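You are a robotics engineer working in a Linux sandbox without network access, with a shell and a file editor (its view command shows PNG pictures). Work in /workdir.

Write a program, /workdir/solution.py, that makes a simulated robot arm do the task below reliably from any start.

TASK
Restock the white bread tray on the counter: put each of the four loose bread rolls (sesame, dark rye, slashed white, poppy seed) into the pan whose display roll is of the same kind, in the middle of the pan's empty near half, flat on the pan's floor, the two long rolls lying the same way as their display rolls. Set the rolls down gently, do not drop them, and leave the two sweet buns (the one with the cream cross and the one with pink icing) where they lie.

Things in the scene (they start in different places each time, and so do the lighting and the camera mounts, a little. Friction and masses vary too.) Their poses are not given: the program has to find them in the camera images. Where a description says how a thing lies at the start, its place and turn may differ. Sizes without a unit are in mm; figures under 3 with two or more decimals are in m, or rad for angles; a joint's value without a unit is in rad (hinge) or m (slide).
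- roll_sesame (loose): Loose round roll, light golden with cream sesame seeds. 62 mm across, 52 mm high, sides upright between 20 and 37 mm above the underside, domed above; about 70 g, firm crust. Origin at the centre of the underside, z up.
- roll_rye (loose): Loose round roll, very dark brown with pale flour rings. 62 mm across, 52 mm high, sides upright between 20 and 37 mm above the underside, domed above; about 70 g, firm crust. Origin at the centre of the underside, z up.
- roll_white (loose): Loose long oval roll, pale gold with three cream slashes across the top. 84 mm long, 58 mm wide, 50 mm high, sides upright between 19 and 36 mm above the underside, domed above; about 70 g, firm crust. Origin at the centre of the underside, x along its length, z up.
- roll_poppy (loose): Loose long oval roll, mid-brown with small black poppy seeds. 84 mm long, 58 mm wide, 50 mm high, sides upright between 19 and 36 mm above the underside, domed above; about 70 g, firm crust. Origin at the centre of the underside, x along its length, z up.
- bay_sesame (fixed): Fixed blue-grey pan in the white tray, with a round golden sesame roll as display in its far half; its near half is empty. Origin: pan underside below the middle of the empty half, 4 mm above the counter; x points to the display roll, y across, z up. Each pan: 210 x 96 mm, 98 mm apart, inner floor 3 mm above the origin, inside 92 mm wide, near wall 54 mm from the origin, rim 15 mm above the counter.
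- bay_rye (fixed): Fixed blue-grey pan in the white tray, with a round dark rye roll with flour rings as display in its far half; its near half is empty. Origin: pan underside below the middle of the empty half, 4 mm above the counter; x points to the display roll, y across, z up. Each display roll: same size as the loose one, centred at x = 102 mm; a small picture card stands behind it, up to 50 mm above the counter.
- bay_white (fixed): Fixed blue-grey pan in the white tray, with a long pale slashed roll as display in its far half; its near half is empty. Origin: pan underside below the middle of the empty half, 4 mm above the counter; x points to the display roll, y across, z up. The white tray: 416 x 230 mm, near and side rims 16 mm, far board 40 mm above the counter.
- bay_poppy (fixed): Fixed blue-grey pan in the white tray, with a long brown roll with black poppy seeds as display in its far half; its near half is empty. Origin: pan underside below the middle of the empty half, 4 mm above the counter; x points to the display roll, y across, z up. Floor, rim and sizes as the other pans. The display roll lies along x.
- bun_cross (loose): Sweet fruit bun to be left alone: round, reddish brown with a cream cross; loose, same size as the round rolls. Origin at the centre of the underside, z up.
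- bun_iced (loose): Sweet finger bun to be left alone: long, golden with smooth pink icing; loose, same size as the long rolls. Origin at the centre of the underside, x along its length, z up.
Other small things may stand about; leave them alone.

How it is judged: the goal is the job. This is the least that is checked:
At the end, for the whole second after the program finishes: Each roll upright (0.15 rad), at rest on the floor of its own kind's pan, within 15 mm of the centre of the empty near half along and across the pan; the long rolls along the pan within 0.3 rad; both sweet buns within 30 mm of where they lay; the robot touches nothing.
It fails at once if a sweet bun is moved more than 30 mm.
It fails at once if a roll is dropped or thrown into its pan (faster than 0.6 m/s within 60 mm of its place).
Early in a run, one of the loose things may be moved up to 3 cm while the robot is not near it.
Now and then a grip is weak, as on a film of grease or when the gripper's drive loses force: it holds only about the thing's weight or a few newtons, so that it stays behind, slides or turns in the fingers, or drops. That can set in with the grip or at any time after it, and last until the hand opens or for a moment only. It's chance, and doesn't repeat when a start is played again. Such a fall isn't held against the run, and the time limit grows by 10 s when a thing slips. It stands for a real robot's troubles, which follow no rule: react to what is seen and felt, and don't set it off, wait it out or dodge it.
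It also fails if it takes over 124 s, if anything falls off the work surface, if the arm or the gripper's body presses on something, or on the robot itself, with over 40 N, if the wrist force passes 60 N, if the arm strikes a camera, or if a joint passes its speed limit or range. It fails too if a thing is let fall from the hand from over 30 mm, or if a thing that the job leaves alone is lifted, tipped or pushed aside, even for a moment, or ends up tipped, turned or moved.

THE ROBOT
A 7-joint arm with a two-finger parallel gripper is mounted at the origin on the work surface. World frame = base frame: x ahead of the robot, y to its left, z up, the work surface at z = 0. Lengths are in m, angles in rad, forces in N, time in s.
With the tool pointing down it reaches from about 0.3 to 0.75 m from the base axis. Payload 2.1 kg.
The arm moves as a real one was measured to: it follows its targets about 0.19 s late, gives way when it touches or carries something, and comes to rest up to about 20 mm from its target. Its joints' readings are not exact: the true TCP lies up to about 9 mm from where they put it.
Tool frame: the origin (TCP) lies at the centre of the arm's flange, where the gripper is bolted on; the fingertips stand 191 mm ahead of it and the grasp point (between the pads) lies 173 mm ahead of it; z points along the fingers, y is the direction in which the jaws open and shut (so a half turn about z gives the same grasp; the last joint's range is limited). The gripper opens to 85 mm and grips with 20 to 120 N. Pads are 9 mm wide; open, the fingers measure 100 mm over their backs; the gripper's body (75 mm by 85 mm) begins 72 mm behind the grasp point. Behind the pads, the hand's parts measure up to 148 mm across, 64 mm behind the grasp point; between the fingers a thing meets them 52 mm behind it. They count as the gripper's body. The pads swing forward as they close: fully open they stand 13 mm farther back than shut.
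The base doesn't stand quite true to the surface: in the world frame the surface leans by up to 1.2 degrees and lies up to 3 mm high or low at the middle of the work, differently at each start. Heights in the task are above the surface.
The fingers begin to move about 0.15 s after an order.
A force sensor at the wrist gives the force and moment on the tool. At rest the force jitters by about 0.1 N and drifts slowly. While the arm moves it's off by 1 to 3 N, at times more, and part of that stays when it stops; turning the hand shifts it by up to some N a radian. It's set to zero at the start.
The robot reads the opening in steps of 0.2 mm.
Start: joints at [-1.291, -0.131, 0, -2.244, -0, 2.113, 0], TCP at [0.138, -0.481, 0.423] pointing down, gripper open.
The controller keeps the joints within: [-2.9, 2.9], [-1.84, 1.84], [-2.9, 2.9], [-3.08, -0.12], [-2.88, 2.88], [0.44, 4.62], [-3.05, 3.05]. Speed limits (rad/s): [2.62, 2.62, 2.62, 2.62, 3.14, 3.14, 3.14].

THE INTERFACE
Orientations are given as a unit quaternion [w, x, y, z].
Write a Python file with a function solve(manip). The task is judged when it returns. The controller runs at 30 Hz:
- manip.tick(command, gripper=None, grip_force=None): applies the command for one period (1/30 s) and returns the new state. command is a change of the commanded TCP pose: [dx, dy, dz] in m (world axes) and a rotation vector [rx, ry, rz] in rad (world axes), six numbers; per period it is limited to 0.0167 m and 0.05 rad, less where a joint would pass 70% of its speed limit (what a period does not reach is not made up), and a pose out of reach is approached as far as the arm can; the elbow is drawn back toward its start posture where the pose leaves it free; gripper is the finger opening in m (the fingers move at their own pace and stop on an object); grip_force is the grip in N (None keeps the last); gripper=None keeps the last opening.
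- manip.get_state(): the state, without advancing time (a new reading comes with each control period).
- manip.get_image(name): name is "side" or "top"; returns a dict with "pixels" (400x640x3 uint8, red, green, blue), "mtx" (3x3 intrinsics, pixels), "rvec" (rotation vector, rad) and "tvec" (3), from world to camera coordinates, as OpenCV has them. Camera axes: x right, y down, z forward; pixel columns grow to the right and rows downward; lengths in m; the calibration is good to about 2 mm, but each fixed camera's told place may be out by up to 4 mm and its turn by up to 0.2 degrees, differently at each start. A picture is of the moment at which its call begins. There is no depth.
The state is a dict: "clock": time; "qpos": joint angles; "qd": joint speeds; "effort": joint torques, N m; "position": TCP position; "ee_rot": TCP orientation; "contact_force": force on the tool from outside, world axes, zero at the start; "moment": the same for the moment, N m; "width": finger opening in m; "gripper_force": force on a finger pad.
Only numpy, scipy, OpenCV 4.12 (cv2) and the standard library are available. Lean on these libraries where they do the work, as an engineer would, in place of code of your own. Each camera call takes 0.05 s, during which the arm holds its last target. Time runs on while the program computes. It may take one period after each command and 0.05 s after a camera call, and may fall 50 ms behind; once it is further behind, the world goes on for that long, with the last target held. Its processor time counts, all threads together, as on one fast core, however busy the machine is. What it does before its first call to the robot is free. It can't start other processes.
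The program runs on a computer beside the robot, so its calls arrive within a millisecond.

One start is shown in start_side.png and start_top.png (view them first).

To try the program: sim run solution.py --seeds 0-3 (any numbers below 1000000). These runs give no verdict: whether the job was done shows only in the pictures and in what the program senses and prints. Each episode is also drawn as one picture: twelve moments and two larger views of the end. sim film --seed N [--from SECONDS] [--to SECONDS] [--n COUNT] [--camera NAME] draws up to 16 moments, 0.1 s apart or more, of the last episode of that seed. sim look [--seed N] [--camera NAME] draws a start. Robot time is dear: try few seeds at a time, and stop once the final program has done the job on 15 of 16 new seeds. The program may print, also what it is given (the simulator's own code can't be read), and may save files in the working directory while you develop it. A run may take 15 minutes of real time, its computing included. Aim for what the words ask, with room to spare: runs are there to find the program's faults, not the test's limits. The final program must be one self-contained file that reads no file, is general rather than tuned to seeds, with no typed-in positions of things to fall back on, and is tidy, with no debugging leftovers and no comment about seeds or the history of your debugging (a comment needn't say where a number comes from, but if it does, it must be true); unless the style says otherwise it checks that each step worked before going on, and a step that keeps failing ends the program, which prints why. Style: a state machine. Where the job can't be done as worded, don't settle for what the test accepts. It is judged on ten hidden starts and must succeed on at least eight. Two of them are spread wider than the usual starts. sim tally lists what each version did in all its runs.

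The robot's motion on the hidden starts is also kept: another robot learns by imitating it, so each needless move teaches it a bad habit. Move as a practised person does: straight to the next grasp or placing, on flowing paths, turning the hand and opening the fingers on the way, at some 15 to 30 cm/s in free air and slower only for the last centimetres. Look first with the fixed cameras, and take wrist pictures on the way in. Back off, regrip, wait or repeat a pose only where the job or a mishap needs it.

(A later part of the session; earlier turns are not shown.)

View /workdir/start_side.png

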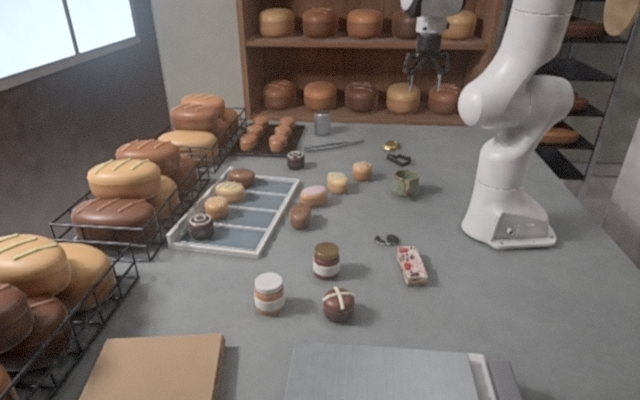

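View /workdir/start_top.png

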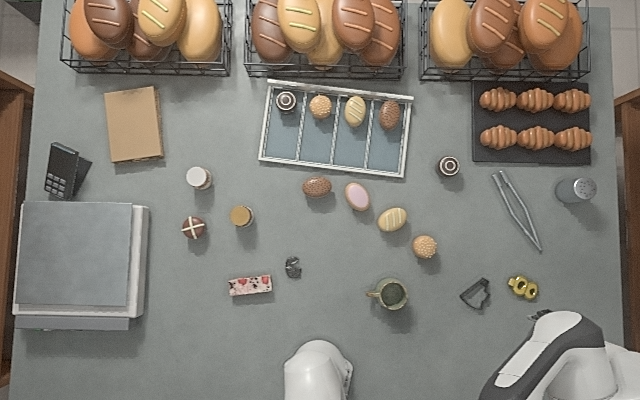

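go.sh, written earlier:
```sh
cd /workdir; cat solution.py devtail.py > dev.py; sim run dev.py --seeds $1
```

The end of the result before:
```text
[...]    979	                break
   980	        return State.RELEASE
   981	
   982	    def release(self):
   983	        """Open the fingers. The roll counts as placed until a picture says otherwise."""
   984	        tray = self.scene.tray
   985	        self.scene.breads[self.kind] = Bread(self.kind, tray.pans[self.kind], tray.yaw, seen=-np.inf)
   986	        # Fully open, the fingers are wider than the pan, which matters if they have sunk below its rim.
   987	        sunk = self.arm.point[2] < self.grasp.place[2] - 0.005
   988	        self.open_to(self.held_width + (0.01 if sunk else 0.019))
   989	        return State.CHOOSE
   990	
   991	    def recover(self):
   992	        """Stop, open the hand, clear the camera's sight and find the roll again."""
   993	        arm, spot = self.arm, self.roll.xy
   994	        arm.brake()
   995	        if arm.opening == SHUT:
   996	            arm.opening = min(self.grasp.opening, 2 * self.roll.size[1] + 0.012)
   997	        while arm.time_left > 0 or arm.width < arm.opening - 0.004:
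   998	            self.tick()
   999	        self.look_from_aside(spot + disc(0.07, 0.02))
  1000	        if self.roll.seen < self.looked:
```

```bash
cd /workdir && sed -n 1,520p solution.py
```

```bash
cd /workdir && sed -n 520,1100p solution.py; cat go.sh devtail.py
```

```text
"""Restock the bread tray: put each loose roll into the pan that displays its kind.

The top camera finds the rolls, and the pans from their display rolls. The side camera
gives the lean of the counter. The dark cap on the wrist, seen from above on the way,
ties the arm's readings to the top camera. `Restocker` is the state machine.

Positions are x, y as the top camera sees them and z above the counter. A hand pose is
[x, y, z, yaw] of the grasp point, with the fingers pointing down.
"""
import itertools
from dataclasses import dataclass
from enum import Enum, auto

import cv2
import numpy as np
from scipy.optimize import linear_sum_assignment, minimize
from scipy.spatial.transform import Rotation

cv2.setNumThreads(1)

# Breads: half length, half width, height; outline as (share of height, share of width).
ROUND, LONG = (0.031, 0.031, 0.052), (0.042, 0.029, 0.050)
PROFILE = [(0, .76), (.12, .9), (.38, 1), (.71, 1), (.84, .87), (.94, .58), (1, .15)]
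SIZES = {"sesame": ROUND, "rye": ROUND, "white": LONG, "poppy": LONG, "cross": ROUND, "iced": LONG}
ROLLS = ("sesame", "rye", "white", "poppy")
CRUSTS = ("sesame", "white", "poppy", "cross", "iced")
# Look of a bread's top against the counter: warmth, yellowness, lightness, log grain.
LOOKS = {"sesame": (0.43, 0.05, 0.12, -3.3), "rye": (0.15, -0.04, -0.26, -1.4), "white": (0.32, 0.11, 0.17, -3.1),
         "poppy": (0.45, -0.06, -0.2, -2.9), "cross": (0.3, -0.05, -0.14, -1.8), "iced": (0.1, -0.16, 0.27, -5.0)}
LOOK_SPREAD = np.array([0.06, 0.025, 0.14, 0.35])
MAX_DOUBT = 5.5             # misfit of look and outline beyond which a blob is not an upright bread
RYE_RINGS = (0.012, 0.024)
CRUST_GIVE = 0.0025         # a gripped roll reads this much narrower than it is

# Tray, in the frame of a pan's empty half.
PAN_PITCH, PAN_FLOOR, DISPLAY_X = 0.098, 0.007, 0.102
TRAY_X, TRAY_HALF_WIDTH, TRAY_RIM, TRAY_BOARD = (-0.064, 0.166), 0.208, 0.016, 0.05
NEAR_RIM_X, SIDE_RIM_Y = -0.059, 0.202
TALL_THING, LOW_THING = 0.078, 0.035    # heights assumed for things that are not breads

# Robot.
DT, LAG, PICTURE_TIME, MOTION_BLUR = 1 / 30, 0.19, 0.05, 0.015
# Link length, offset and quarter turns of twist (modified Denavit-Hartenberg).
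LINKS = [(0, .333, 0), (0, 0, -1), (0, .316, 1), (.0825, 0, 1), (-.0825, .384, -1), (0, 0, 1), (.088, .107, 1)]
# Balls that enclose the arm from base to fingers: link, centre, radius.
ARM_BALLS = [(0, (0, 0, -0.3), 0.12), (0, (0, 0, 0), 0.125), (2, (0, 0, -0.1), 0.075), (3, (0, 0, 0), 0.11),
             (4, (0, 0, -0.24), 0.062), (4, (0, 0.07, -0.1), 0.05), (4, (0, 0.065, 0), 0.062),
             (5, (0, 0, 0), 0.063), (5, (0.088, 0.05, 0), 0.048), (6, (0.04, 0.04, -0.025), 0.045),
             (6, (0, 0, -0.02), 0.055), (6, (0, 0, 0.1), 0.07), (6, (0, 0, 0.18), 0.045)]
# The wrist cap's rim in the frame of link 6, as calibrated from pictures: centre and two half axes.
CAP_CENTRE, CAP_AXES = (0.0884, 0.07, 0.0033), ((0.034, -0.0099, 0), (0, 0, 0.0332))
GRASP_DEPTH, TIP_DROP, REACH, WRIST_RANGE = 0.173, 0.012, 0.77, 2.3
OPEN, SHUT, GRIP_FORCE = 0.085, 0.03, 30.0
# A finger's tip, middle and knuckle: half width, and how far the back stands out from the pad's face.
FINGER_TIP, FINGER_MIDDLE, KNUCKLE = (0.0045, 0.0075), (0.007, 0.0125), (0.012, 0.0315)

# Feed-forward: joint friction against the arm's stiffness, and leads on speed and
# acceleration along the radial, tangential and vertical directions.
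JOINT_FRICTION = np.array([1.35, 1.4, 1.1, 1.65, 0.9, 0.7, 0.75])
JOINT_STIFFNESS = np.diag([40.0, 30, 50, 25, 35, 25, 10])
TOOL_STIFFNESS = np.diag([750.0, 750, 750, 15, 15, 15])
SPEED_LEAD = np.array([[0.036, 0, -0.01], [0, -0.016, 0], [-0.009, 0, 0.022]])
ACCELERATION_LEAD = np.diag([0, 0.0023, 0.0036])
# Feedback on the hand's position and on its rotation.
GAIN_P, GAIN_I, GAIN_D, TRIM_LIMIT = np.repeat([[0.55, 0.4], [3.0, 2.5], [0.08, 0.03], [0.03, 0.08]], 3, axis=1)

# The job.
GRASP_HEIGHT, HEADROOM = 0.028, 0.016
TRAVEL_SPEED, LIFT_SPEED, INSERT_SPEED, TOUCH_SPEED, TURN_SPEED = 0.26, 0.2, 0.09, 0.03, 1.2
PLACE_TOLERANCE, ANGLE_TOLERANCE = 0.011, 0.22
SURE_CAP = 0.7              # pixels of doubt about the wrist cap that call for no extra picture
MAX_TRIES, TIME_LIMIT = 5, 118.0

# Plan view of the counter: rows along x, columns along y.
CELL, GRID_ORIGIN, GRID_SIZE = 0.0025, np.array([0.1, -0.7]), (300, 560)


class JobFailed(Exception):
    """The job cannot go on; the message says why."""


# ---------------------------------------------------------------- geometry

def turn(yaw):
    c, s = np.cos(yaw), np.sin(yaw)
    return np.array([[c, -s], [s, c]])


def half_turn(angle):
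    """The angle, give or take half turns, that is nearest to zero."""
    return (angle + np.pi / 2) % np.pi - np.pi / 2


def distance(a, b):
    return np.linalg.norm(np.asarray(a)[..., :2] - np.asarray(b)[..., :2], axis=-1)


def shorten(vector, limit):
    return vector * min(1.0, limit / (np.linalg.norm(vector) + 1e-12))


def circle(n):
    angles = np.linspace(0, 2 * np.pi, n, endpoint=False)
    return np.c_[np.cos(angles), np.sin(angles)]


def disc(radius, step):
    n = int(radius / step)
    xy = step * np.mgrid[-n:n + 1, -n:n + 1].reshape(2, -1).T
    return xy[np.hypot(*xy.T) <= radius]


def at_height(xy, z):
    return np.concatenate([xy, np.full((*xy.shape[:-1], 1), z)], -1)


def to_cell(xy):
    return ((xy - GRID_ORIGIN) / CELL)[..., ::-1]


def sample(image, pixels):
    uv = np.asarray(pixels, np.float32)
    return cv2.remap(image, uv.reshape(-1, uv.shape[-2], 2), None, cv2.INTER_LINEAR,
                     borderMode=cv2.BORDER_REPLICATE).reshape(uv.shape[:-1])


def paint(grid, outline, value):
    cv2.fillConvexPoly(grid, np.rint(to_cell(outline)).astype(np.int32), value)


def link_frames(joints):
    frames = [np.eye(4)]
    for (a, d, twist), q in zip(LINKS, joints):
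        c, s, flat = np.cos(q), np.sin(q), 1 - abs(twist)
        frames.append(frames[-1] @ [[c, -s, 0, a], [s * flat, c * flat, -twist, -d * twist],
                                    [s * twist, c * twist, flat, d * flat], [0, 0, 0, 1]])
    return np.array(frames[1:])


def jacobian(frames, depth):
    """Velocity and spin, per joint speed, of the point `depth` ahead of the flange."""
    axes, origins = frames[:, :3, 2], frames[:, :3, 3]
    return np.c_[np.cross(axes, origins[-1] + depth * axes[-1] - origins), axes].T


def joints_for(point, joints):
    """Roughly the joints that bring the grasp point to `point` without turning the hand."""
    for share in (0.3, 0.5, 1, 1):
        frames = link_frames(joints)
        move = point - (frames[-1] @ (0, 0, GRASP_DEPTH, 1))[:3]
        joints = joints + share * np.linalg.pinv(jacobian(frames, GRASP_DEPTH)) @ np.r_[move, 0, 0, 0]
    return joints


def attitude(pose):
    return Rotation.from_euler("xz", [np.pi, pose[3]])


RING, NORMALS = circle(48), circle(32)
MESHES = {size: np.vstack([at_height(circle(32) * size[:2] * width, height * size[2]) for height, width in PROFILE])
          for size in (ROUND, LONG)}
CAP = np.c_[CAP_CENTRE + RING @ CAP_AXES, np.ones(len(RING))]


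# ---------------------------------------------------------------- seeing

@dataclass
class Bread:
    kind: str
    xy: np.ndarray
    yaw: float = 0.0
    doubt: float = 0.0
    seen: float = 0.0

    @property
    def size(self):
        return SIZES[self.kind]

    def outline(self, margin=0.0):
        return self.xy + (RING * (np.array(self.size[:2]) + margin)) @ turn(self.yaw).T


def bread_mesh(size, x, y, yaw, z=0.0):
    mesh = MESHES[size]
    return np.c_[mesh[:, :2] @ turn(yaw).T + (x, y), mesh[:, 2] + z]


class View:
    """One picture, as log-colour maps relative to the counter, with its projection."""

    def __init__(self, manip, name, counter):
        state = manip.get_state()
        shot = manip.get_image(name)
        self.time, self.joints, self.joint_speeds = state["clock"], state["qpos"], state["qd"]
        rot = cv2.Rodrigues(np.asarray(shot["rvec"], float))[0]
        self.eye = -rot.T @ np.ravel(shot["tvec"])
        self.camera = shot["mtx"] @ np.c_[rot, np.ravel(shot["tvec"])]
        self.set_counter(counter)
        r, g, b = cv2.split(cv2.log(cv2.GaussianBlur(shot["pixels"].astype(np.float32), (3, 3), 0.5) + 10))
        self.shape = r.shape
        self.hidden = self.arm_mask(self.joints)
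        spots = self.project(np.mgrid[0.25:0.65:20j, -0.5:0.5:40j, 0:0:1j].reshape(3, -1).T)
        spots = spots[sample(self.hidden, spots) == 0]
        self.warm, self.yellow, self.light = (m - np.median(sample(m, spots))
                                              for m in (r - b, 2 * g - r - b, (r + g + b) / 3))
        self.crust = cv2.GaussianBlur(self.warm * cv2.exp(self.light), (0, 0), 0.8)
        self.grain = np.abs(self.light - cv2.GaussianBlur(self.light, (0, 0), 1.2))

    def set_counter(self, counter):
        """Take the counter to lie at z = counter . (x, y, 1)."""
        self.counter = counter
        self.matrix = self.camera + np.outer(self.camera[:, 2], np.insert(counter, 2, 0))

    def project(self, points):
        p = points @ self.matrix[:, :3].T + self.matrix[:, 3]
        return p[..., :2] / p[..., 2:]

    def read(self, image, xy, z):
        return sample(image, self.project(at_height(xy, z)))

    def plan(self, image, z):
        """The image redrawn on the plan grid, for things at height z."""
        grid = np.array([[0, CELL, GRID_ORIGIN[0]], [CELL, 0, GRID_ORIGIN[1]], [0, 0, z], [0, 0, 1]])
        return cv2.warpPerspective(image, self.matrix @ grid, GRID_SIZE[::-1],
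                                   flags=cv2.INTER_LINEAR | cv2.WARP_INVERSE_MAP)

    def arm_mask(self, joints):
        """The pixels that the arm may cover."""
        frames = link_frames(joints)
        across = np.linalg.svd(self.camera[2:, :3])[2][1:]
        rims = [self.project((frames[link] @ (*centre, 1))[:3] + radius * NORMALS @ across)
                for link, centre, radius in ARM_BALLS]
        mask = np.zeros(self.shape, np.uint8)
        for pair in zip(rims, rims[1:]):
            cv2.fillConvexPoly(mask, cv2.convexHull(np.vstack(pair).astype(np.int32)), 255)
        return mask

    def shows(self, bread):
        return not self.read(self.hidden, bread.outline(), 0.03).any()

    def fit_outline(self, image, shape, guess, spans=(3.0, 2.0), contrast=0.03):
        """Fit the outline of the convex points shape(x) to where the image falls off.

        Returns x and the share of the outline that lies on an edge. The outline may swell
        evenly, because colour bleeds past the edges of things.
        """
        x = np.array(guess, float)
        for span in spans:
            pixels = self.project(shape(x))
            rim = np.argmax(pixels @ NORMALS.T, axis=0)
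            slope = np.stack([np.sum((self.project(shape(x + 1e-4 * d)[rim]) - pixels[rim]) * NORMALS, 1) / 1e-4
                              for d in np.eye(len(x))] + [np.ones(len(rim))], 1)
            steps = np.arange(-span - 1, span + 1.01, 0.25)
            cuts = sample(image, pixels[rim, None] + steps[:, None] * NORMALS[:, None])
            fall = cuts[:, :-8] - cuts[:, 8:]
            crest = np.maximum(fall - 0.7 * fall.max(1, keepdims=True), 0) + 1e-9
            offset = crest @ steps[4:-4] / crest.sum(1)
            found = fall.max(1) > contrast
            miss = offset / span
            for _ in range(3):
                weighted = slope.T * (found / (1 + (miss / 0.7) ** 2))
                step = np.linalg.solve(weighted @ slope + np.eye(len(x) + 1), weighted @ offset)
                miss = offset - slope @ step
            x += step[:-1]
        return x, np.mean(found & (np.abs(miss) < 0.7))


BLOB_WINDOW, TOP_WINDOW = disc(0.048, 0.003), disc(0.019, 0.002)


def peaks(score, floor):
    """The local maxima of a plan-grid score that lie within reach."""
    rows, cols = np.nonzero((score >= cv2.dilate(score, np.ones((17, 17), np.uint8))) & (score > floor))
    places = GRID_ORIGIN + CELL * np.c_[rows, cols]
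    return places[np.hypot(*places.T) < REACH]


def look_at(view, xy, z=0.0):
    """The look of the top of a bread that lies at xy on a floor of height z."""
    warm, yellow, light, grain = (view.read(m, xy + TOP_WINDOW, z + 0.047).mean()
                                  for m in (view.warm, view.yellow, view.light, view.grain))
    return np.array([warm, yellow, light, np.log(grain + 1e-6)])


def unlikeness(look, *examples):
    return np.linalg.norm((look - np.array(examples)) / LOOK_SPREAD, axis=1).min()


def find_rye(view):
    """Rye rolls, by their two flour rings."""
    def rings(radius):
        return sum(np.exp(-((radius - r) / 0.003) ** 2) for r in RYE_RINGS).astype(np.float32)

    template = rings(CELL * np.hypot(*np.mgrid[-11:12, -11:12]))
    match = cv2.matchTemplate(view.plan(view.light, 0.05), template, cv2.TM_CCOEFF_NORMED)
    face, nudges = disc(0.028, 0.002), disc(0.0025, 0.0005)
    pattern = rings(np.hypot(*face.T))
    pattern = (pattern - pattern.mean()) / pattern.std()
    for xy in peaks(np.pad(match, 11), 0.42):
        light = view.read(view.light, xy + nudges[:, None] + face, 0.05)
        fit = light @ pattern / len(face) / light.std(1)
        if fit.max() > 0.55 and light.std() > 0.1:
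            yield Bread("rye", xy + nudges[fit.argmax()], doubt=8 * (1 - fit.max()), seen=view.time)


def find_crusts(view, tray):
    """The other breads: warm blobs, named by their likeness to the usual or the displayed look and by their outline."""
    plan = view.plan(np.clip(view.warm / 0.25, 0, 1), 0.027)
    score = cv2.GaussianBlur(plan, (0, 0), 5) - cv2.blur(plan, (41, 41))
    for xy in peaks(score, 0.15):
        level = max(0.5 * view.read(view.crust, xy + TOP_WINDOW, 0.047).mean(), 0.06)
        for _ in range(2):
            blob = xy + BLOB_WINDOW[view.read(view.crust, xy + BLOB_WINDOW, 0.027) > level]
            xy = blob.mean(0) if len(blob) else xy
        if len(blob) < 100:
            continue
        long_axis = np.linalg.eigh(np.cov(blob.T))[1][:, 1]
        look, readings = look_at(view, xy), []
        for kind in CRUSTS:
            examples = LOOKS[kind], tray.looks.get(kind, LOOKS[kind])
            if unlikeness(look, *examples) < MAX_DOUBT:
                pose, fit = view.fit_outline(view.crust, lambda x: bread_mesh(SIZES[kind], *x),
                                             [*xy, np.arctan2(long_axis[1], long_axis[0])])
                if fit > 0.7:
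                    doubt = unlikeness(look_at(view, pose[:2]), *examples) + 10 * (1 - fit)
                    readings.append(Bread(kind, pose[:2], pose[2], doubt, view.time))
        if readings:
            yield min(readings, key=lambda bread: bread.doubt)


def find_breads(view, tray):
    ryes = list(find_rye(view))
    return ryes + [b for b in find_crusts(view, tray) if all(distance(b.xy, rye.xy) > 0.03 for rye in ryes)]


def find_things(view, tray, breads):
    """Plan grid of the heights of all that is neither counter, shadow nor one of the breads.

    A thing whose outline allows it to be tall is taken to be a tall prism: its footprint
    is what its outline covers both near its foot and near its top.
    """
    coarse = np.clip(128 + 100 * view.light[::4, ::4], 0, 255).astype(np.uint8)
    light = view.light - (cv2.resize(cv2.medianBlur(coarse, 21), view.light.shape[::-1]) - 128.0) / 100
    mask = (view.crust > 0.17) | (np.abs(view.yellow) > 0.16) | (light > 0.12) | (light < -0.8) | (view.grain > 0.11)
    mask = cv2.morphologyEx(mask.astype(np.uint8), cv2.MORPH_CLOSE, cv2.getStructuringElement(cv2.MORPH_ELLIPSE, (5, 5)))
    cv2.drawContours(mask, [c for c in cv2.findContours(mask, cv2.RETR_LIST, cv2.CHAIN_APPROX_SIMPLE)[0]
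                            if cv2.contourArea(c) < 1000], -1, 1, cv2.FILLED)
    mask *= 255
    for points in [at_height(tray.outline(*TRAY_X, 0.006), TRAY_RIM),
                   *(bread_mesh(b.size, *b.xy, b.yaw, tray.floor(b.xy)) for b in breads)]:
        rim = cv2.convexHull(np.rint(view.project(points)).astype(np.int32))
        cv2.fillConvexPoly(mask, rim, 0)
        cv2.polylines(mask, [rim], True, 0, 3)
    low, foot, head = ((view.plan(mask, z) > 127).astype(np.uint8) for z in (LOW_THING / 2, 0.022, TALL_THING - 0.012))
    tall = cv2.morphologyEx(foot & head, cv2.MORPH_OPEN, cv2.getStructuringElement(cv2.MORPH_ELLIPSE, (11, 11)))
    low[cv2.dilate(tall, cv2.getStructuringElement(cv2.MORPH_ELLIPSE, (23, 23))) > 0] = 0
    return np.maximum(tall * np.float32(TALL_THING), cv2.medianBlur(low, 3) * np.float32(LOW_THING))


def measure_counter(top, side, tray):
    """The counter's plane, from the heights at which both cameras agree on the breads."""
    places, heights = [], []
    for bread in find_crusts(top, tray):
        if bread.kind in ("sesame", "white", "poppy"):
            ray = (bread.xy - top.eye[:2]) / (0.027 - top.eye[2])
            (_, z), fit = side.fit_outline(
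                side.crust, lambda x: bread_mesh(bread.size, *(bread.xy + ray * x[1] + (x[0], 0)), bread.yaw, x[1]),
                [0, tray.floor(bread.xy)], spans=(6.0, 3.0, 2.0))
            if fit > 0.6:
                places.append(bread.xy)
                heights.append(z - tray.floor(bread.xy))
    if len(places) < 2:
        return np.zeros(3)
    # Unknowns: two slopes, the height mid-work, and the cameras' shared height error.
    middle = np.mean(places, 0)
    design = np.c_[np.array(places) - middle, np.ones((len(places), 2))]
    miss = np.zeros(len(places))
    for _ in range(4):
        weighted = design.T / (0.002 ** 2 + miss ** 2)
        fit = np.linalg.solve(weighted @ design + np.diag(np.array([0.012, 0.012, 0.002, 0.004]) ** -2), weighted @ heights)
        miss = heights - design @ fit
    return np.r_[fit[:2], fit[2] - fit[:2] @ middle]


class Tray:
    """The tray's pose, and for each kind the middle of its pan's empty half and its display roll's look."""

    def __init__(self, view, guess):
        self.middle, self.yaw = self.fit_rims(view, guess)
        along, across = turn(self.yaw).T
        pans = self.middle + np.outer(PAN_PITCH * (np.arange(4) - 1.5), across)
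        if np.median(view.read(view.warm, pans, PAN_FLOOR)) > -0.04:
            raise LookupError("the tray")
        spots = pans + DISPLAY_X * along
        looks = [look_at(view, xy, PAN_FLOOR) for xy in spots]
        doubts = np.array([[unlikeness(look, LOOKS[kind]) for look in looks] for kind in ROLLS])
        order = linear_sum_assignment(doubts ** 2)[1]
        if np.median(doubts[range(4), order]) > MAX_DOUBT:
            raise LookupError("the display rolls")
        self.pans = {kind: pans[i] for kind, i in zip(ROLLS, order)}
        self.looks = {kind: looks[i] for kind, i in zip(ROLLS, order)}
        self.displays = [Bread(kind, spots[i], self.yaw) for kind, i in zip(ROLLS, order)]

    @staticmethod
    def find_pans(view):
        """Rough pose: a blue strip of the pans' size with nothing blue beside or before it."""
        blue = cv2.resize(np.clip(-view.plan(view.warm, PAN_FLOOR), 0, 0.15), None, fx=0.25, fy=0.25,
                          interpolation=cv2.INTER_AREA)
        cells = 4 * CELL * np.stack(np.mgrid[-18:19, -25:26], -1)
        found = []
        for yaw in np.arange(-0.5, 0.51, 0.05):
            x, y = np.moveaxis(cells @ turn(yaw), -1, 0)
            inside = (np.abs(x) < 0.052) & (np.abs(y) < 2 * PAN_PITCH - 0.002)
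            around = (x > -0.08) & (x < 0.052) & (np.abs(y) < 2 * PAN_PITCH + 0.03) & ~inside
            score = cv2.filter2D(blue, -1, inside / inside.sum() - around / around.sum(), borderType=cv2.BORDER_CONSTANT)
            _, best, _, (col, row) = cv2.minMaxLoc(score)
            found.append((best, *(GRID_ORIGIN + CELL * (4 * np.array([row, col]) + 1.5)), yaw))
        return np.array(max(found)[1:])

    @staticmethod
    def fit_rims(view, guess):
        """Exact pose: the one that lays the near rim, side rims and dividers on white lines."""
        along, across = np.linspace(-0.05, 0.05, 25), np.linspace(-0.2, 0.2, 100)
        lines = [np.c_[along, np.full(25, y)] for y in (-SIDE_RIM_Y, -PAN_PITCH, 0, PAN_PITCH, SIDE_RIM_Y)]
        rims = np.vstack([*lines, np.c_[np.full(100, NEAR_RIM_X), across]])
        pose = guess
        for blur in (3.0, 1.2):
            light = cv2.GaussianBlur(view.light, (0, 0), blur)
            pose = minimize(lambda x: -view.read(light, x[:2] + rims @ turn(x[2]).T, TRAY_RIM).mean(), pose,
                            method="Nelder-Mead",
                            options={"initial_simplex": pose + np.eye(4, 3) * (0.004, 0.004, 0.02), "xatol": 3e-4}).x
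        return pose[:2], pose[2]

    def outline(self, near, far, margin=0.0):
        x, y = (near - margin, far + margin), TRAY_HALF_WIDTH + margin
        return self.middle + np.array([(x[0], -y), (x[1], -y), (x[1], y), (x[0], y)]) @ turn(self.yaw).T

    def floor(self, xy):
        """Height of what a roll at xy lies on."""
        x, y = (xy - self.middle) @ turn(self.yaw)
        return PAN_FLOOR if TRAY_X[0] < x < TRAY_X[1] and abs(y) < TRAY_HALF_WIDTH else 0.0

    def holds(self, roll):
        """Whether the roll lies as it should in its own pan."""
        miss = (roll.xy - self.pans[roll.kind]) @ turn(self.yaw)
        straight = roll.size is ROUND or abs(half_turn(roll.yaw - self.yaw)) < ANGLE_TOLERANCE
        return straight and np.abs(miss).max() < PLACE_TOLERANCE


class Scene:
    """What is known of the counter: the tray, the loose breads and other things."""

    def __init__(self, top, side):
        rough = Tray.find_pans(top)
        self.counter = measure_counter(top, side, Tray(top, rough))
        top.set_counter(self.counter)
        self.tray = Tray(top, rough)
        self.breads = {}
        self.things = np.zeros(GRID_SIZE, np.float32)
        self.update(top, find_breads(top, self.tray))
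        missing = [kind for kind in ROLLS if kind not in self.breads]
        if missing:
            raise LookupError("the loose " + " and ".join(missing) + " roll")

    def update(self, view, breads, held=None):
        """Take over what the picture shows clear of the arm."""
        def doubt(bread):
            known = self.breads.get(bread.kind)
            jump = distance(bread.xy, known.xy) if known else 0.0
            return np.inf if jump > 0.045 and not view.shows(known) else bread.doubt + 8 * jump

        loose = [b for b in breads if b.kind != held and view.shows(b) and doubt(b) < MAX_DOUBT
                 and all(distance(b.xy, display.xy) > 0.03 for display in self.tray.displays)]
        for kind in {b.kind for b in loose}:
            bread = min((b for b in loose if b.kind == kind), key=doubt)
            bread.xy = bread.xy + (view.eye[:2] - bread.xy) * self.tray.floor(bread.xy) / view.eye[2]
            self.breads[kind] = bread
        things = find_things(view, self.tray, [b for b in self.breads.values() if b.kind != held])
        clear = cv2.dilate(view.plan(view.hidden, 0.035), np.ones((15, 15), np.uint8)) == 0
        self.things[clear] = things[clear]
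        self.view = view

    def heights(self, without=None):
        """Plan grid of the height of everything but the named roll."""
        grid = self.things.copy()
        paint(grid, self.tray.outline(*TRAY_X), TRAY_RIM)
        paint(grid, self.tray.outline(TRAY_X[1] - 0.015, TRAY_X[1]), TRAY_BOARD)
        for bread in [*self.tray.displays, *(b for b in self.breads.values() if b.kind != without)]:
            paint(grid, bread.outline(), bread.size[2] + PAN_FLOOR)
        return grid


@dataclass
class Grasp:
    """A way to take a roll and to set it down again."""
    take: np.ndarray        # hand pose around the roll
    place: np.ndarray       # hand pose with the roll resting in its pan
    opening: float
    crowding: float

    @property
    def drop(self):
        """How far the roll's underside hangs below the grasp point."""
        return self.place[2] - PAN_FLOOR


def finger_gaps(obstacles, part, centres, yaws, openings):
    """For each grasp, the least gap between a part of the fingers and the obstacles; negative inside them."""
    low = np.clip(np.rint(to_cell(centres.mean(0))).astype(int) - 50, 0, None)
    near = obstacles[low[1]:low[1] + 100, low[0]:low[0] + 100].astype(np.uint8)
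    gaps = CELL * (cv2.distanceTransform(1 - near, cv2.DIST_L2, 5) - cv2.distanceTransform(near, cv2.DIST_L2, 5) - 0.5)
    along, across = np.c_[np.cos(yaws), np.sin(yaws)], np.c_[-np.sin(yaws), np.cos(yaws)]
    corners = [centres + x * along + side * (openings[:, None] / 2 + part[1]) * across
               for x in (-part[0], part[0]) for side in (-1, 1)]
    return sample(np.minimum(gaps, 1), to_cell(np.array(corners)) - low).min(0)


def crowding(scene, roll, centres, yaws, openings):
    """For each grasp, a cost for how near the fingers come to other things, and whether a knuckle is over one."""
    heights = scene.heights(without=roll.kind)
```

```text
    heights = scene.heights(without=roll.kind)
    tall = heights > TALL_THING - 0.001
    gap = np.minimum(finger_gaps(heights > scene.tray.floor(roll.xy) + 0.012, FINGER_TIP, centres, yaws, openings),
                     finger_gaps(tall, FINGER_MIDDLE, centres, yaws, openings))
    overhang = finger_gaps(tall, KNUCKLE, centres, yaws, openings) < 0.005
    return (np.maximum(0.014 - gap, 0) / 0.003) ** 2 + np.maximum(0.03 - gap, 0) / 0.03 + overhang, overhang


def plan_grasp(scene, roll, hand_yaw):
    """The grasp with room for the fingers and, after that, with the least turning of the hand.

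    A round roll may be taken at any yaw. A long one is taken across its middle, or, where
    that is crowded, a little askew or off-centre. The opening is narrowed only if need be.
    """
    tray, is_long = scene.tray, roll.size is LONG
    if is_long:
        squares, skews, shifts = half_turn(roll.yaw) + np.pi * np.arange(-1, 2), np.arange(-3, 4) * 0.1, np.arange(-2, 3) * 0.005
    else:
        squares, skews, shifts = hand_yaw + np.arange(-40, 41) * 0.1, [0], [0]
    square, skew, shift, opening = (a.ravel() for a in np.meshgrid(squares, skews, shifts, [OPEN, 0.08, 0.075, 0.071, 0.067]))
    yaw = square + skew
    centre = roll.xy + shift[:, None] * np.c_[np.cos(square), np.sin(square)]
    crowded, overhang = crowding(scene, roll, centre, yaw, opening)
    play = opening / 2 - roll.size[1] - 0.02 * skew ** 2 - 0.5 * np.abs(skew * shift)

    # Closing fingers may or may not square a roll that is askew, so the placing splits the difference.
    place_yaw = tray.yaw + np.pi * np.rint((square - tray.yaw) / np.pi) + skew / 2 if is_long else yaw
    place_yaw = np.where(np.abs(place_yaw) > WRIST_RANGE, place_yaw - np.pi * np.sign(place_yaw) if is_long
                         else WRIST_RANGE * np.sign(place_yaw), place_yaw)
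    wrist = yaw - np.arctan2(roll.xy[1], roll.xy[0])
    cost = (crowded + (np.maximum(0.012 - play, 0) / 0.003) ** 2 + 100 * (play < 0.004) + 1000 * (np.abs(wrist) > WRIST_RANGE)
            + 8 * np.abs(skew) + 200 * np.abs(shift)
            + 0.6 * (np.abs(yaw - hand_yaw) + np.abs(place_yaw - yaw)) + 0.2 * (wrist ** 2 + (place_yaw - tray.yaw) ** 2))
    i = cost.argmin()
    height = GRASP_HEIGHT + 0.005 * overhang[i]
    spot = tray.pans[roll.kind] + turn(place_yaw[i] - yaw[i]) @ (centre[i] - roll.xy)
    return Grasp(np.r_[centre[i], height + tray.floor(roll.xy), yaw[i]], np.r_[spot, height + PAN_FLOOR, place_yaw[i]],
                 opening[i], crowded[i])


class HandEye:
    """Kalman estimate of the joints' offsets and of the top camera's shift and turn."""

    def __init__(self, eye):
        self.eye = eye
        self.errors = np.zeros(13)
        self.doubt = np.inf     # of the cap's place at its last sighting, in pixels
        self.cov = np.diag(np.repeat([0.003, 0.0025, 0.002], [7, 3, 3]) ** 2)

    def apparent(self, joints, link, points, errors):
        """Where the top camera takes points on a link to be."""
        p = (points @ link_frames(joints + errors[:7])[link].T)[..., :3]
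        return p + errors[7:10] + np.cross(errors[10:], p - self.eye)

    def update(self, view):
        """Correct the estimate by where the cap is in the picture."""
        def cap_pixel(errors, shift=(0, 0)):
            p = view.camera @ np.r_[self.apparent(view.joints, 5, CAP.mean(0), errors) + (*shift, 0), 1]
            return p[:2] / p[2]

        rim = self.apparent(view.joints, 5, CAP, self.errors)
        rim[:, 2] -= at_height(rim[:, :2], 1.0) @ view.counter
        shift, fit = view.fit_outline(-view.light, lambda x: rim + (*x, 0), [0, 0], (7.0, 3.0, 2.0), 0.15)
        if fit < 0.6:
            return
        expected = cap_pixel(self.errors)
        slope = np.stack([(cap_pixel(self.errors + 1e-5 * d) - expected) / 1e-5 for d in np.eye(13)], 1)
        blur = MOTION_BLUR * slope[:, :7] @ view.joint_speeds
        noise = (0.5 / fit ** 2) ** 2 * np.eye(2) + np.outer(blur, blur)
        gain = self.cov @ slope.T @ np.linalg.inv(slope @ self.cov @ slope.T + noise)
        self.errors = self.errors + gain @ (cap_pixel(self.errors, shift) - expected)
        self.cov = self.cov - gain @ slope @ self.cov
        self.doubt = np.sqrt(np.linalg.eigvalsh(slope @ self.cov @ slope.T)[-1])


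# ---------------------------------------------------------------- moving

class Stroke:
    """A straight change of hand pose with smooth run-up and run-out. Strokes add up."""

    def __init__(self, delta, speed, start, ramp=0.55):
        self.delta, self.start = np.asarray(delta, float), start
        self.cruise = max(np.linalg.norm(self.delta[:3]) / speed, abs(self.delta[3]) / TURN_SPEED, 0.02)
        self.ramp = min(ramp, np.sqrt(ramp * self.cruise))
        self.cruise = max(self.cruise, self.ramp)
        self.cut, self.braking = np.inf, 1.0    # when it is broken off, and the time it then takes to stop

    @property
    def end(self):
        return min(self.start + self.cruise + self.ramp, self.cut + self.braking)

    def at(self, time):
        def run_up(t):
            u = np.clip(t, 0, self.ramp)
            return (u - self.ramp / np.pi * np.sin(np.pi * u / self.ramp)) / 2 + np.maximum(t - self.ramp, 0)

        time = np.minimum(time, self.end)
        t = time - np.maximum(time - self.cut, 0) ** 2 / (2 * self.braking) - self.start
        return np.multiply.outer((run_up(t) - run_up(t - self.cruise)) / self.cruise, self.delta)


def upward(dz):
    return np.array([0, 0, dz, 0])


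class Arm:
    """Makes the grasp point follow the sum of the planned strokes."""

    def __init__(self, manip, hand_eye, counter):
        self.manip, self.hand_eye, self.counter = manip, hand_eye, counter
        self.errors = hand_eye.errors
        self.opening = OPEN
        self.sense(manip.get_state())
        self.origin, self.strokes = np.r_[self.point, self.rot.as_euler("xyz")[2]], []
        self.sent_tcp, self.sent_rot = self.point - self.rot.apply([0, 0, GRASP_DEPTH]), self.rot
        self.miss, self.trim, self.feedback = np.zeros((3, 6))

    def sense(self, state):
        self.now, self.joints, self.force = state["clock"], state["qpos"], state["contact_force"]
        self.width, self.grip = state["width"], state["gripper_force"]
        self.errors = self.errors + 0.25 * (self.hand_eye.errors - self.errors)
        self.rot = Rotation.from_quat(state["ee_rot"], scalar_first=True)
        self.point = self.hand_eye.apparent(self.joints, 6, np.array([0, 0, GRASP_DEPTH, 1]), self.errors)
        self.point[2] -= self.counter @ (*self.point[:2], 1)

    def planned(self, time):
        return self.origin + sum(stroke.at(time) for stroke in self.strokes)

    @property
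    def goal(self):
        return self.planned(np.inf)

    @property
    def time_left(self):
        return max((stroke.end for stroke in self.strokes), default=-np.inf) - self.now

    def move(self, delta, speed, delay=0.0, ramp=0.55):
        self.strokes.append(Stroke(delta, speed, self.now + delay, ramp))

    def brake(self, duration=0.3):
        """Come to a stop along the planned path."""
        for stroke in self.strokes:
            if stroke.cut == np.inf:
                stroke.cut, stroke.braking = self.now, duration

    def stop_pressing(self):
        """Break off a descent and take the target back to the height the hand is at."""
        self.brake(DT)
        self.move(upward(self.point[2] - self.goal[2]), LIFT_SPEED, ramp=0.1)

    def feed_forward(self, time):
        """How far the target has to lead for the hand to follow the plan LAG later."""
        before, pose, after = (self.planned(time + dt) for dt in (-2 * DT, 0, 2 * DT))
        twist = np.r_[pose[:3] - before[:3], (attitude(pose) * attitude(before).inv()).as_rotvec()] / (2 * DT)
        frames = link_frames(self.joints)
        flange, grasp = jacobian(frames, 0), jacobian(frames, GRASP_DEPTH)
        torque = JOINT_FRICTION * np.tanh(np.linalg.pinv(grasp) @ twist / 0.02)
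        lead = grasp @ np.linalg.solve(JOINT_STIFFNESS + flange.T @ TOOL_STIFFNESS @ flange, torque)
        radial = Rotation.from_euler("z", np.arctan2(pose[1], pose[0])).as_matrix()
        speed, acceleration = (after - before)[:3] / (4 * DT), (after - 2 * pose + before)[:3] / (2 * DT) ** 2
        lead[:3] += radial @ (SPEED_LEAD @ radial.T @ speed + ACCELERATION_LEAD @ radial.T @ acceleration)
        return lead

    def tick(self, held=0.0):
        """Send one period's target; `held` is how much longer than that it is going to stand."""
        time = self.manip.get_state()["clock"] + DT + held / 2
        pose, lead = self.planned(time), self.feedback + self.feed_forward(time)
        rot = Rotation.from_rotvec(lead[3:]) * attitude(pose)
        step = shorten(pose[:3] + lead[:3] - rot.apply([0, 0, GRASP_DEPTH]) - self.sent_tcp, 0.0166)
        twist = shorten((rot * self.sent_rot.inv()).as_rotvec(), 0.0499)
        self.sent_tcp, self.sent_rot = self.sent_tcp + step, Rotation.from_rotvec(twist) * self.sent_rot
        before = self.now
        self.sense(self.manip.tick(np.r_[step, twist], self.opening, GRIP_FORCE))

        due = self.planned(self.now - LAG)
        miss = np.r_[due[:3] - self.point, (attitude(due) * self.rot.inv()).as_rotvec()]
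        self.trim = np.clip(self.trim + GAIN_I * DT * miss, -TRIM_LIMIT, TRIM_LIMIT)
        self.feedback = self.trim + GAIN_P * miss + GAIN_D * (miss - self.miss) / (self.now - before)
        self.miss = miss
        while self.strokes and self.strokes[0].end < self.now - 1:
            self.origin = self.origin + self.strokes.pop(0).at(np.inf)

    def travel(self, goal, heights, drop):
        """Plan one arc to the goal that keeps `drop` below the grasp point above all things.

        The arc ends above the goal if things there stand in the way.
        """
        start, goal = self.goal, np.array(goal, float)
        line = np.linspace(start[:2], goal[:2], 60)
        floor = sample(heights, to_cell(line[:, None] + disc(0.06, 0.006))).max(1).clip(0.024) + drop + HEADROOM
        goal[2] = max(goal[2], floor[-1])
        top = max(floor.max(), start[2], goal[2])
        rise = Stroke(upward(top - start[2]), LIFT_SPEED, self.now)
        cross = Stroke((goal - start) * (1, 1, 0, 1), TRAVEL_SPEED, self.now)
        sink = Stroke(upward(goal[2] - top), LIFT_SPEED, self.now)
        length = distance(start, goal) + 1e-9

        def clear(*strokes):
            times = np.arange(self.now, max(stroke.end for stroke in strokes), DT)
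            path = start + sum(stroke.at(times) for stroke in strokes)
            gone = distance(path, start)
            return np.all((path[:, 2] > np.interp(gone / length, np.linspace(0, 1, len(floor)), floor) - 0.002)
                          | (gone < 0.002))

        while cross.start < rise.end and not clear(rise, cross):
            cross.start += DT
        sink.start = max(cross.end - (sink.end - sink.start), self.now)
        while sink.start < cross.end and not clear(rise, cross, sink):
            sink.start += DT
        self.strokes += [rise, cross, sink]


# ---------------------------------------------------------------- the job

class State(Enum):
    SURVEY = auto()
    CHOOSE = auto()
    APPROACH = auto()
    DESCEND = auto()
    GRIP = auto()
    REGRIP = auto()
    CARRY = auto()
    SET_DOWN = auto()
    RELEASE = auto()
    RECOVER = auto()
    INSPECT = auto()
    DONE = auto()


class Restocker:
    """The state machine. Each state is a method that checks its step and returns the next state."""

    def __init__(self, manip):
        self.manip = manip
        self.scene = self.hand_eye = self.arm = None
        self.kind = self.grasp = None       # the roll being worked on, and how it is taken
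        self.held_width = None              # the opening at which it is gripped
        self.tries = dict.fromkeys(ROLLS, 0)

    def run(self):
        state = State.SURVEY
        while state is not State.DONE:
            state = getattr(self, state.name.lower())()

    # Helpers.

    @property
    def roll(self):
        return self.scene.breads[self.kind]

    @property
    def looked(self):
        return self.scene.view.time

    @property
    def hand_empty(self):
        return self.arm.width < SHUT + 0.006

    def tick(self, held=0.0):
        self.arm.tick(held)
        if self.arm.now > TIME_LIMIT:
            raise JobFailed("out of time")

    def look(self):
        """Take a top picture and digest it between control periods."""
        self.tick(PICTURE_TIME)
        view = View(self.manip, "top", self.scene.counter)
        self.hand_eye.update(view)
        self.tick()
        breads = find_breads(view, self.scene.tray)
        self.tick()
        self.scene.update(view, breads, self.kind if self.arm.opening == SHUT else None)

    def mishap(self, what, remedy=State.RECOVER):
        print(f"{self.arm.now:.1f} s, {self.kind} roll: {what}")
        return remedy

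    def dropped(self):
        """Note that the roll is somewhere below the hand."""
        self.scene.breads[self.kind] = Bread(self.kind, self.arm.point[:2], self.arm.goal[3], seen=-np.inf)
        return self.mishap("it slipped from the fingers")

    def count_try(self):
        self.tries[self.kind] += 1
        if self.tries[self.kind] > MAX_TRIES:
            raise JobFailed(f"the {self.kind} roll is still not in its place after {MAX_TRIES} tries")

    def open_to(self, opening):
        """Open the fingers, using the wait for a picture, until they have let go."""
        arm = self.arm
        arm.opening, began = opening, arm.now
        self.look()
        while arm.width < self.held_width + 0.005:
            self.tick()
            if arm.now > began + 2:
                raise JobFailed("the fingers do not open")

    def aim(self):
        """Plan the grasp and the way to it; returns the roll as it was then known."""
        self.grasp = plan_grasp(self.scene, self.roll, self.arm.goal[3])
        self.arm.travel(self.grasp.take, self.scene.heights(), TIP_DROP)
        return self.roll

    def grasp_outdated(self, aimed_at):
        """Whether the roll, or something beside it, has been moved since the grasp was planned."""
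        roll, take = self.roll, self.grasp.take
        turned = roll.size is LONG and abs(half_turn(roll.yaw - aimed_at.yaw)) > 0.12
        crowded = crowding(self.scene, roll, take[None, :2], take[None, 3], np.array([self.grasp.opening]))[0][0]
        return turned or distance(roll.xy, aimed_at.xy) > 0.003 or crowded > 1.5 * self.grasp.crowding + 2

    def look_from_aside(self, spots):
        """Move to the nearest place from which the arm hides none of the spots, and look."""
        arm, view = self.arm, self.scene.view
        stands = [reach * turn(bearing)[:, 0] for reach in (0.32, 0.37, 0.42) for bearing in np.arange(-1.3, 1.31, 0.13)]
        for xy in sorted(stands, key=lambda xy: distance(xy, arm.goal)):
            if distance(spots, xy).min() > 0.07:
                if not view.read(view.arm_mask(joints_for(np.r_[xy, 0.11], arm.joints)), spots, 0.03).any():
                    break
        bearing = np.arctan2(xy[1], xy[0])
        self.tick()
        arm.travel([*xy, 0.11, np.clip(arm.goal[3], bearing - WRIST_RANGE, bearing + WRIST_RANGE)],
                   self.scene.heights(), TIP_DROP)
        while arm.time_left > -0.1:
            self.tick()
        self.look()

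    # States.

    def survey(self):
        """Find the tray and the rolls while the arm is still out of the way."""
        for _ in range(MAX_TRIES):
            side, top = (View(self.manip, name, np.zeros(3)) for name in ("side", "top"))
            try:
                self.scene = Scene(top, side)
            except LookupError as error:
                missing = error
                continue
            self.hand_eye = HandEye(top.eye)
            self.arm = Arm(self.manip, self.hand_eye, self.scene.counter)
            return State.CHOOSE
        raise JobFailed(f"could not find {missing}")

    def choose(self):
        """Pick the roll that starts the shortest round, preferring one seen lately whose pan is free."""
        breads, tray = self.scene.breads, self.scene.tray
        waiting = [kind for kind in ROLLS if not tray.holds(breads[kind])]
        if not waiting:
            return State.INSPECT

        def cost(order):
            starts = [self.arm.goal, *(tray.pans[kind] for kind in order)]
            unseen = np.clip(self.looked - breads[order[0]].seen, 0, 3)
            blocked = any(distance(breads[kind].xy, starts[1]) < 0.08 for kind in order[1:])
            return sum(distance(start, breads[kind].xy) for start, kind in zip(starts, order)) + 0.1 * unseen + 10 * blocked

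        self.kind = min(itertools.permutations(waiting), key=cost)[0]
        self.count_try()
        return State.APPROACH

    def approach(self):
        """Go to just above the roll, watching on the way, most closely at first, for things being moved."""
        arm = self.arm
        pause = 0.25 if sum(self.tries.values()) == 1 else 0.6
        aimed_at = self.aim()
        while arm.time_left > 0.25 or (arm.time_left > -1.5 and (distance(arm.miss, (0, 0)) > 0.004
                                                                 or self.hand_eye.doubt == np.inf)):
            if arm.point[2] > GRASP_HEIGHT + 0.03:
                arm.opening = self.grasp.opening
            if (arm.time_left > 0.35 or self.hand_eye.doubt > SURE_CAP) and arm.now - self.looked > pause:
                self.look()
                if self.grasp_outdated(aimed_at):
                    aimed_at = self.aim()
            self.tick()
        if distance(arm.miss, (0, 0)) > 0.008:
            return self.mishap("the hand did not get above it")
        return State.DESCEND

    def descend(self):
        """Lower the open fingers around the roll; stop if they meet something."""
        arm = self.arm
        arm.opening = self.grasp.opening
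        arm.move(upward(self.grasp.take[2] - arm.goal[2]), INSERT_SPEED, ramp=0.3)
        forces = [arm.force[2]]
        while arm.time_left > DT:
            if self.hand_eye.doubt > SURE_CAP and arm.time_left > 0.5 and arm.now - self.looked > 0.3:
                self.look()
            self.tick()
            forces.append(arm.force[2])
            if forces[-1] - np.median(forces) > 6:
                arm.stop_pressing()
                return self.mishap("the fingers met something on the way down")
        return State.GRIP

    def grip(self):
        """Close the fingers and check that they hold the roll across its width."""
        arm = self.arm
        arm.opening, began = SHUT, arm.now
        self.look()
        while arm.now < began + 1.5:
            width = arm.width
            self.tick()
            if arm.width < self.grasp.opening - 0.003 and abs(arm.width - width) < 0.0005:
                break
        self.held_width = arm.width
        if abs(arm.width + CRUST_GIVE - 2 * self.roll.size[1]) > 0.005:
            return self.mishap(f"the fingers closed to {1000 * arm.width:.0f} mm")
        return State.CARRY

    def carry(self):
        """Take the roll to just above its pan, no higher than the things in between require."""
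        arm, take = self.arm, self.grasp.take
        arm.travel(self.grasp.place, self.scene.heights(without=self.kind), self.grasp.drop)
        firm, sagged = arm.now, False
        while arm.time_left > 0.25:
            self.tick()
            if self.hand_empty:
                return self.dropped()
            if arm.grip > GRIP_FORCE / 2:
                firm = arm.now
            if arm.now - firm > 0.15 and np.linalg.norm(arm.point - take[:3]) < 0.008:
                return self.mishap("the grip went slack", State.REGRIP)
            if not sagged and arm.width < min(self.held_width, 2 * self.roll.size[1] - CRUST_GIVE) - 0.003:
                # The pads are on the roll's dome, so it hangs lower than was planned for.
                sagged = True
                arm.move(upward(0.012), LIFT_SPEED, ramp=0.3)
            if arm.time_left > 0.5 and arm.now - self.looked > 1.0:
                self.look()
        return State.SET_DOWN

    def regrip(self):
        """Break off a lift that has barely begun, put the roll back and let go of it."""
        arm = self.arm
        self.count_try()
        arm.brake(2 * DT)
        arm.move(self.grasp.take + upward(0.002) - arm.goal, LIFT_SPEED, ramp=0.25)
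        while arm.time_left > -LAG / 2:
            self.tick()
            if self.hand_empty:
                return self.dropped()
        self.open_to(self.grasp.opening)
        return State.GRIP

    def set_down(self):
        """Lower the roll, slowly at the end, until the pan is felt to carry it.

        A roll that has slid down in the fingers touches early. One that slides up in a weak
        grip is not felt at all, but is down once the hand is well below the planned height.
        """
        arm, rest = self.arm, self.grasp.place[2]
        arm.move(upward(rest + 0.013 - arm.goal[2]), INSERT_SPEED, ramp=0.3)
        arm.move(upward(-0.022), TOUCH_SPEED, delay=arm.time_left - 0.2, ramp=0.2)
        forces = [arm.force[2]]
        while arm.time_left > -LAG:
            self.tick()
            forces.append(arm.force[2])
            if self.hand_empty:
                return self.dropped()
            if min(forces[-2:]) - np.median(forces) > (2.5 if arm.point[2] < rest + 0.007 else 5):
                arm.stop_pressing()
                break
        return State.RELEASE

    def release(self):
        """Open the fingers. The roll counts as placed until a picture says otherwise."""
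        tray = self.scene.tray
        self.scene.breads[self.kind] = Bread(self.kind, tray.pans[self.kind], tray.yaw, seen=-np.inf)
        # Fully open, the fingers are wider than the pan, which matters if they have sunk below its rim.
        sunk = self.arm.point[2] < self.grasp.place[2] - 0.005
        self.open_to(self.held_width + (0.01 if sunk else 0.019))
        return State.CHOOSE

    def recover(self):
        """Stop, open the hand, clear the camera's sight and find the roll again."""
        arm, spot = self.arm, self.roll.xy
        arm.brake()
        if arm.opening == SHUT:
            arm.opening = min(self.grasp.opening, 2 * self.roll.size[1] + 0.012)
        while arm.time_left > 0 or arm.width < arm.opening - 0.004:
            self.tick()
        self.look_from_aside(spot + disc(0.07, 0.02))
        if self.roll.seen < self.looked:
            self.look_from_aside(spot + disc(0.25, 0.04))
        if self.roll.seen < self.looked:
            raise JobFailed(f"the {self.kind} roll is nowhere to be seen upright")
        return State.CHOOSE

    def inspect(self):
        """Draw back and check every pan from above."""
        self.look_from_aside(np.vstack([pan + 0.05 * NORMALS for pan in self.scene.tray.pans.values()]))
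        for kind in ROLLS:
            self.kind = kind
            if self.roll.seen < self.looked:
                return self.mishap("it is not to be seen in its pan")
            if not self.scene.tray.holds(self.roll):
                return State.CHOOSE
        return State.DONE


def solve(manip):
    try:
        Restocker(manip).run()
        print("All four rolls lie in their pans.")
    except JobFailed as error:
        print(f"Stopped: {error}.")
cd /workdir; cat solution.py devtail.py > dev.py; sim run dev.py --seeds $1

import pickle as _pk
_solve=solve
def solve(manip):
    L={'tick':[],'img':[],'ev':[]};H={}
    class W:
        def get_state(s): return manip.get_state()
        def get_image(s,n):
            st=manip.get_state();im=manip.get_image(n);L['img'].append((n,st,im));return im
        def tick(s,c,g=None,f=None):
            st=manip.tick(c,g,f);a=H['r'].arm
            L['tick'].append((H['s'],st,np.array(c),g,a.point.copy(),a.miss.copy(),a.planned(st['clock'])));return st
    for x in State:
        n=x.name.lower()
        if hasattr(Restocker,n):
            def w(self,_f=getattr(Restocker,n),_n=n):
                H['r']=self;H['s']=_n
                L['ev'].append((manip.get_state()['clock'],_n,self.kind,{k:(b.xy.copy(),b.yaw,b.seen,b.doubt) for k,b in self.scene.breads.items()} if self.scene else None));return _f(self)
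            setattr(Restocker,n,w)
    try: _solve(W())
    finally:
        r=H['r'];sc=r.scene
        if sc:
            print('end errors',{k:(((sc.breads[k].xy-sc.tray.pans[k])@turn(sc.tray.yaw)*1e3).round(1).tolist(),round(float(half_turn(sc.breads[k].yaw-sc.tray.yaw)),2) if SIZES[k] is LONG else '') for k in ROLLS})
            b0=L['ev'][1][3];print('buns moved',{k:round(1e3*float(distance(b0[k][0],sc.breads[k].xy)),1) for k in('cross','iced') if k in b0})
            L['counter']=sc.counter;L['err']=r.hand_eye.errors;L['tray']=(sc.tray.middle,sc.tray.yaw,sc.tray.pans)
        try:
            for n in('top','side'):W().get_image(n)
        except BaseException: pass
        i=0
        while True:
            try: f=open('/workdir/runs/r%d.pkl'%i,'xb');break
            except FileExistsError: i+=1
        _pk.dump(L,f);f.close();print('log',i)
```

```bash
cd /workdir && cat edlib.py && cp solution.py sol_bak.py && python3 - <<'E'
s=open('solution.py').read()
def rep(a,b):
    global s
    assert s.count(a)==1,(s.count(a),a)
    s=s.replace(a,b)
rep('''The top camera finds the rolls, and the pans from their display rolls. The side camera
gives the lean of the counter. The dark cap on the wrist, seen from above on the way,
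ties the arm's readings to the top camera. `Restocker` is the state machine.''',
'''The top camera finds the rolls and the tray, whose display rolls tell which pan is which.
The side camera gives the lean of the counter. The dark cap on the wrist, seen from above
on the way, ties the arm's readings to the top camera. `Restocker` is the state machine.''')
rep('''    def outline(self, margin=0.0):
        return self.xy + (RING * (np.array(self.size[:2]) + margin)) @ turn(self.yaw).T''',
'''    def outline(self):
        return self.xy + (RING * self.size[:2]) @ turn(self.yaw).T''')
rep('''    mask = cv2.morphologyEx(mask.astype(np.uint8), cv2.MORPH_CLOSE, cv2.getStructuringElement(cv2.MORPH_ELLIPSE, (5, 5)))''',
'''    mask = cv2.morphologyEx(mask.astype(np.uint8), cv2.MORPH_CLOSE, brush(5))''')
rep('cv2.getStructuringElement(cv2.MORPH_ELLIPSE, (11, 11))','brush(11)')
rep('cv2.getStructuringElement(cv2.MORPH_ELLIPSE, (23, 23))','brush(23)')
rep('''def paint(grid''','''def brush(size):
    return cv2.getStructuringElement(cv2.MORPH_ELLIPSE, (size, size))


def paint(grid''')
rep('''    miss = np.zeros(len(places))
''','''    prior = np.diag(np.array([0.012, 0.012, 0.002, 0.004]) ** -2)
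    miss = np.zeros(len(places))
''')
rep("weighted @ design + np.diag(np.array([0.012, 0.012, 0.002, 0.004]) ** -2), weighted","weighted @ design + prior, weighted")
rep("the height mid-work, and","the height amid the breads, and")
rep('''            score = cv2.filter2D(blue, -1, inside / inside.sum() - around / around.sum(), borderType=cv2.BORDER_CONSTANT)
''','''            template = inside / inside.sum() - around / around.sum()
            score = cv2.filter2D(blue, -1, template, borderType=cv2.BORDER_CONSTANT)
''')
rep('''        squares, skews, shifts = half_turn(roll.yaw) + np.pi * np.arange(-1, 2), np.arange(-3, 4) * 0.1, np.arange(-2, 3) * 0.005
''','''        squares = half_turn(roll.yaw) + np.pi * np.arange(-1, 2)
        skews, shifts = np.arange(-3, 4) * 0.1, np.arange(-2, 3) * 0.005
''')
rep('''    square, skew, shift, opening = (a.ravel() for a in np.meshgrid(squares, skews, shifts, [OPEN, 0.08, 0.075, 0.071, 0.067]))
''','''    square, skew, shift, opening = (a.ravel() for a in np.meshgrid(squares, skews, shifts, OPENINGS))
''')
rep('''OPEN, SHUT, GRIP_FORCE = 0.085, 0.03, 30.0
''','''OPEN, SHUT, GRIP_FORCE = 0.085, 0.03, 30.0
OPENINGS = (OPEN, 0.08, 0.075, 0.071, 0.067)
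''')
rep('''    cost = (crowded + (np.maximum(0.012 - play, 0) / 0.003) ** 2 + 100 * (play < 0.004) + 1000 * (np.abs(wrist) > WRIST_RANGE)
            + 8 * np.abs(skew) + 200 * np.abs(shift)
            + 0.6 * (np.abs(yaw - hand_yaw) + np.abs(place_yaw - yaw)) + 0.2 * (wrist ** 2 + (place_yaw - tray.yaw) ** 2))
    i = cost.argmin()
''','''    tight = (np.maximum(0.012 - play, 0) / 0.003) ** 2 + 100 * (play < 0.004)
    awry = 8 * np.abs(skew) + 200 * np.abs(shift)
    turning = 0.6 * (np.abs(yaw - hand_yaw) + np.abs(place_yaw - yaw))
    twisted = 0.2 * (wrist ** 2 + (place_yaw - tray.yaw) ** 2) + 1000 * (np.abs(wrist) > WRIST_RANGE)
    i = np.argmin(crowded + tight + awry + turning + twisted)
''')
rep('''    return Grasp(np.r_[centre[i], height + tray.floor(roll.xy), yaw[i]], np.r_[spot, height + PAN_FLOOR, place_yaw[i]],
                 opening[i], crowded[i])''','''    return Grasp(np.r_[centre[i], height + tray.floor(roll.xy), yaw[i]],
                 np.r_[spot, height + PAN_FLOOR, place_yaw[i]], opening[i], crowded[i])''')
rep('''        stands = [reach * turn(bearing)[:, 0] for reach in (0.32, 0.37, 0.42) for bearing in np.arange(-1.3, 1.31, 0.13)]
''','''        stands = [reach * turn(bearing)[:, 0] for reach in (0.32, 0.37, 0.42) for bearing in np.linspace(-1.3, 1.3, 21)]
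''')
rep('''            return sum(distance(start, breads[kind].xy) for start, kind in zip(starts, order)) + 0.1 * unseen + 10 * blocked
''','''            way = sum(distance(start, breads[kind].xy) for start, kind in zip(starts, order))
            return way + 0.1 * unseen + 10 * blocked
''')
rep('''        while arm.time_left > 0 or arm.width < arm.opening - 0.004:
            self.tick()
''','''        began = arm.now
        while arm.time_left > 0 or arm.width < arm.opening - 0.004:
            self.tick()
            if arm.now > began + 3:
                raise JobFailed("the fingers do not open")
''')
open('solution.py','w').write(s)
E
awk 'length>120{print FILENAME": "FNR": "length}' solution.py; python3 -m pyflakes solution.py 2>&1 | head; python3 -c "import solution"; bash go.sh 32-35
```

```text
s=open('solution.py').read()
def rep(a,b):
    global s
    assert s.count(a)==1,(s.count(a),a)
    s=s.replace(a,b)
def span(a,b,new):
    global s
    i=s.index(a);j=s.index(b,i);s=s[:i]+new+s[j:]
def save(): open('solution.py','w').write(s)
seed 32: ran (30.74 s, 0.26 s of it while the program computed)
  peaks (forces smoothed over 0.04 s; joint_speed as a share of its limit): {'wrist_N': 6.56, 'joint_speed': 0.37}
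  printed:
    All four rolls lie in their pans.
    end errors {'sesame': ([2.2, -3.3], ''), 'rye': ([3.4, -0.3], ''), 'white': ([-1.2, 1.9], 0.0), 'poppy': ([1.5, -1.3], -0.04)}
    buns moved {'cross': 0.2, 'iced': 0.2}
    log 26
seed 33: ran (31.02 s, 0.48 s of it while the program computed)
  peaks (forces smoothed over 0.04 s; joint_speed as a share of its limit): {'wrist_N': 7.88, 'joint_speed': 0.66}
  printed:
    All four rolls lie in their pans.
    end errors {'sesame': ([2.7, 0.6], ''), 'rye': ([2.0, -0.1], ''), 'white': ([-0.1, 1.9], 0.0), 'poppy': ([1.7, -0.4], 0.01)}
    buns moved {'cross': 0.1, 'iced': 0.1}
    log 28
seed 34: ran (29.56 s, 0.23 s of it while the program computed)
  peaks (forces smoothed over 0.04 s; joint_speed as a share of its limit): {'wrist_N': 7.33, 'joint_speed': 0.4}
  printed:
    All four rolls lie in their pans.
    end errors {'sesame': ([2.2, -1.0], ''), 'rye': ([2.8, 2.0], ''), 'white': ([0.3, 0.1], -0.02), 'poppy': ([2.5, 2.3], 0.02)}
    buns moved {'cross': 0.2, 'iced': 4.5}
    log 25
seed 35: ran (36.23 s, 0.33 s of it while the program computed)
  peaks (forces smoothed over 0.04 s; joint_speed as a share of its limit): {'wrist_N': 7.91, 'joint_speed': 0.36}
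  printed:
    All four rolls lie in their pans.
    end errors {'sesame': ([1.4, -1.3], ''), 'rye': ([0.3, -3.0], ''), 'white': ([2.0, -0.3], -0.03), 'poppy': ([2.8, -0.6], 0.03)}
    buns moved {'cross': 0.2, 'iced': 0.2}
    log 27
seed 32 drawn, picture: /workdir/pics/film_59_32.png
seed 33 drawn, picture: /workdir/pics/film_59_33.png
seed 34 drawn, picture: /workdir/pics/film_59_34.png
seed 35 drawn, picture: /workdir/pics/film_59_35.png
4 run
```

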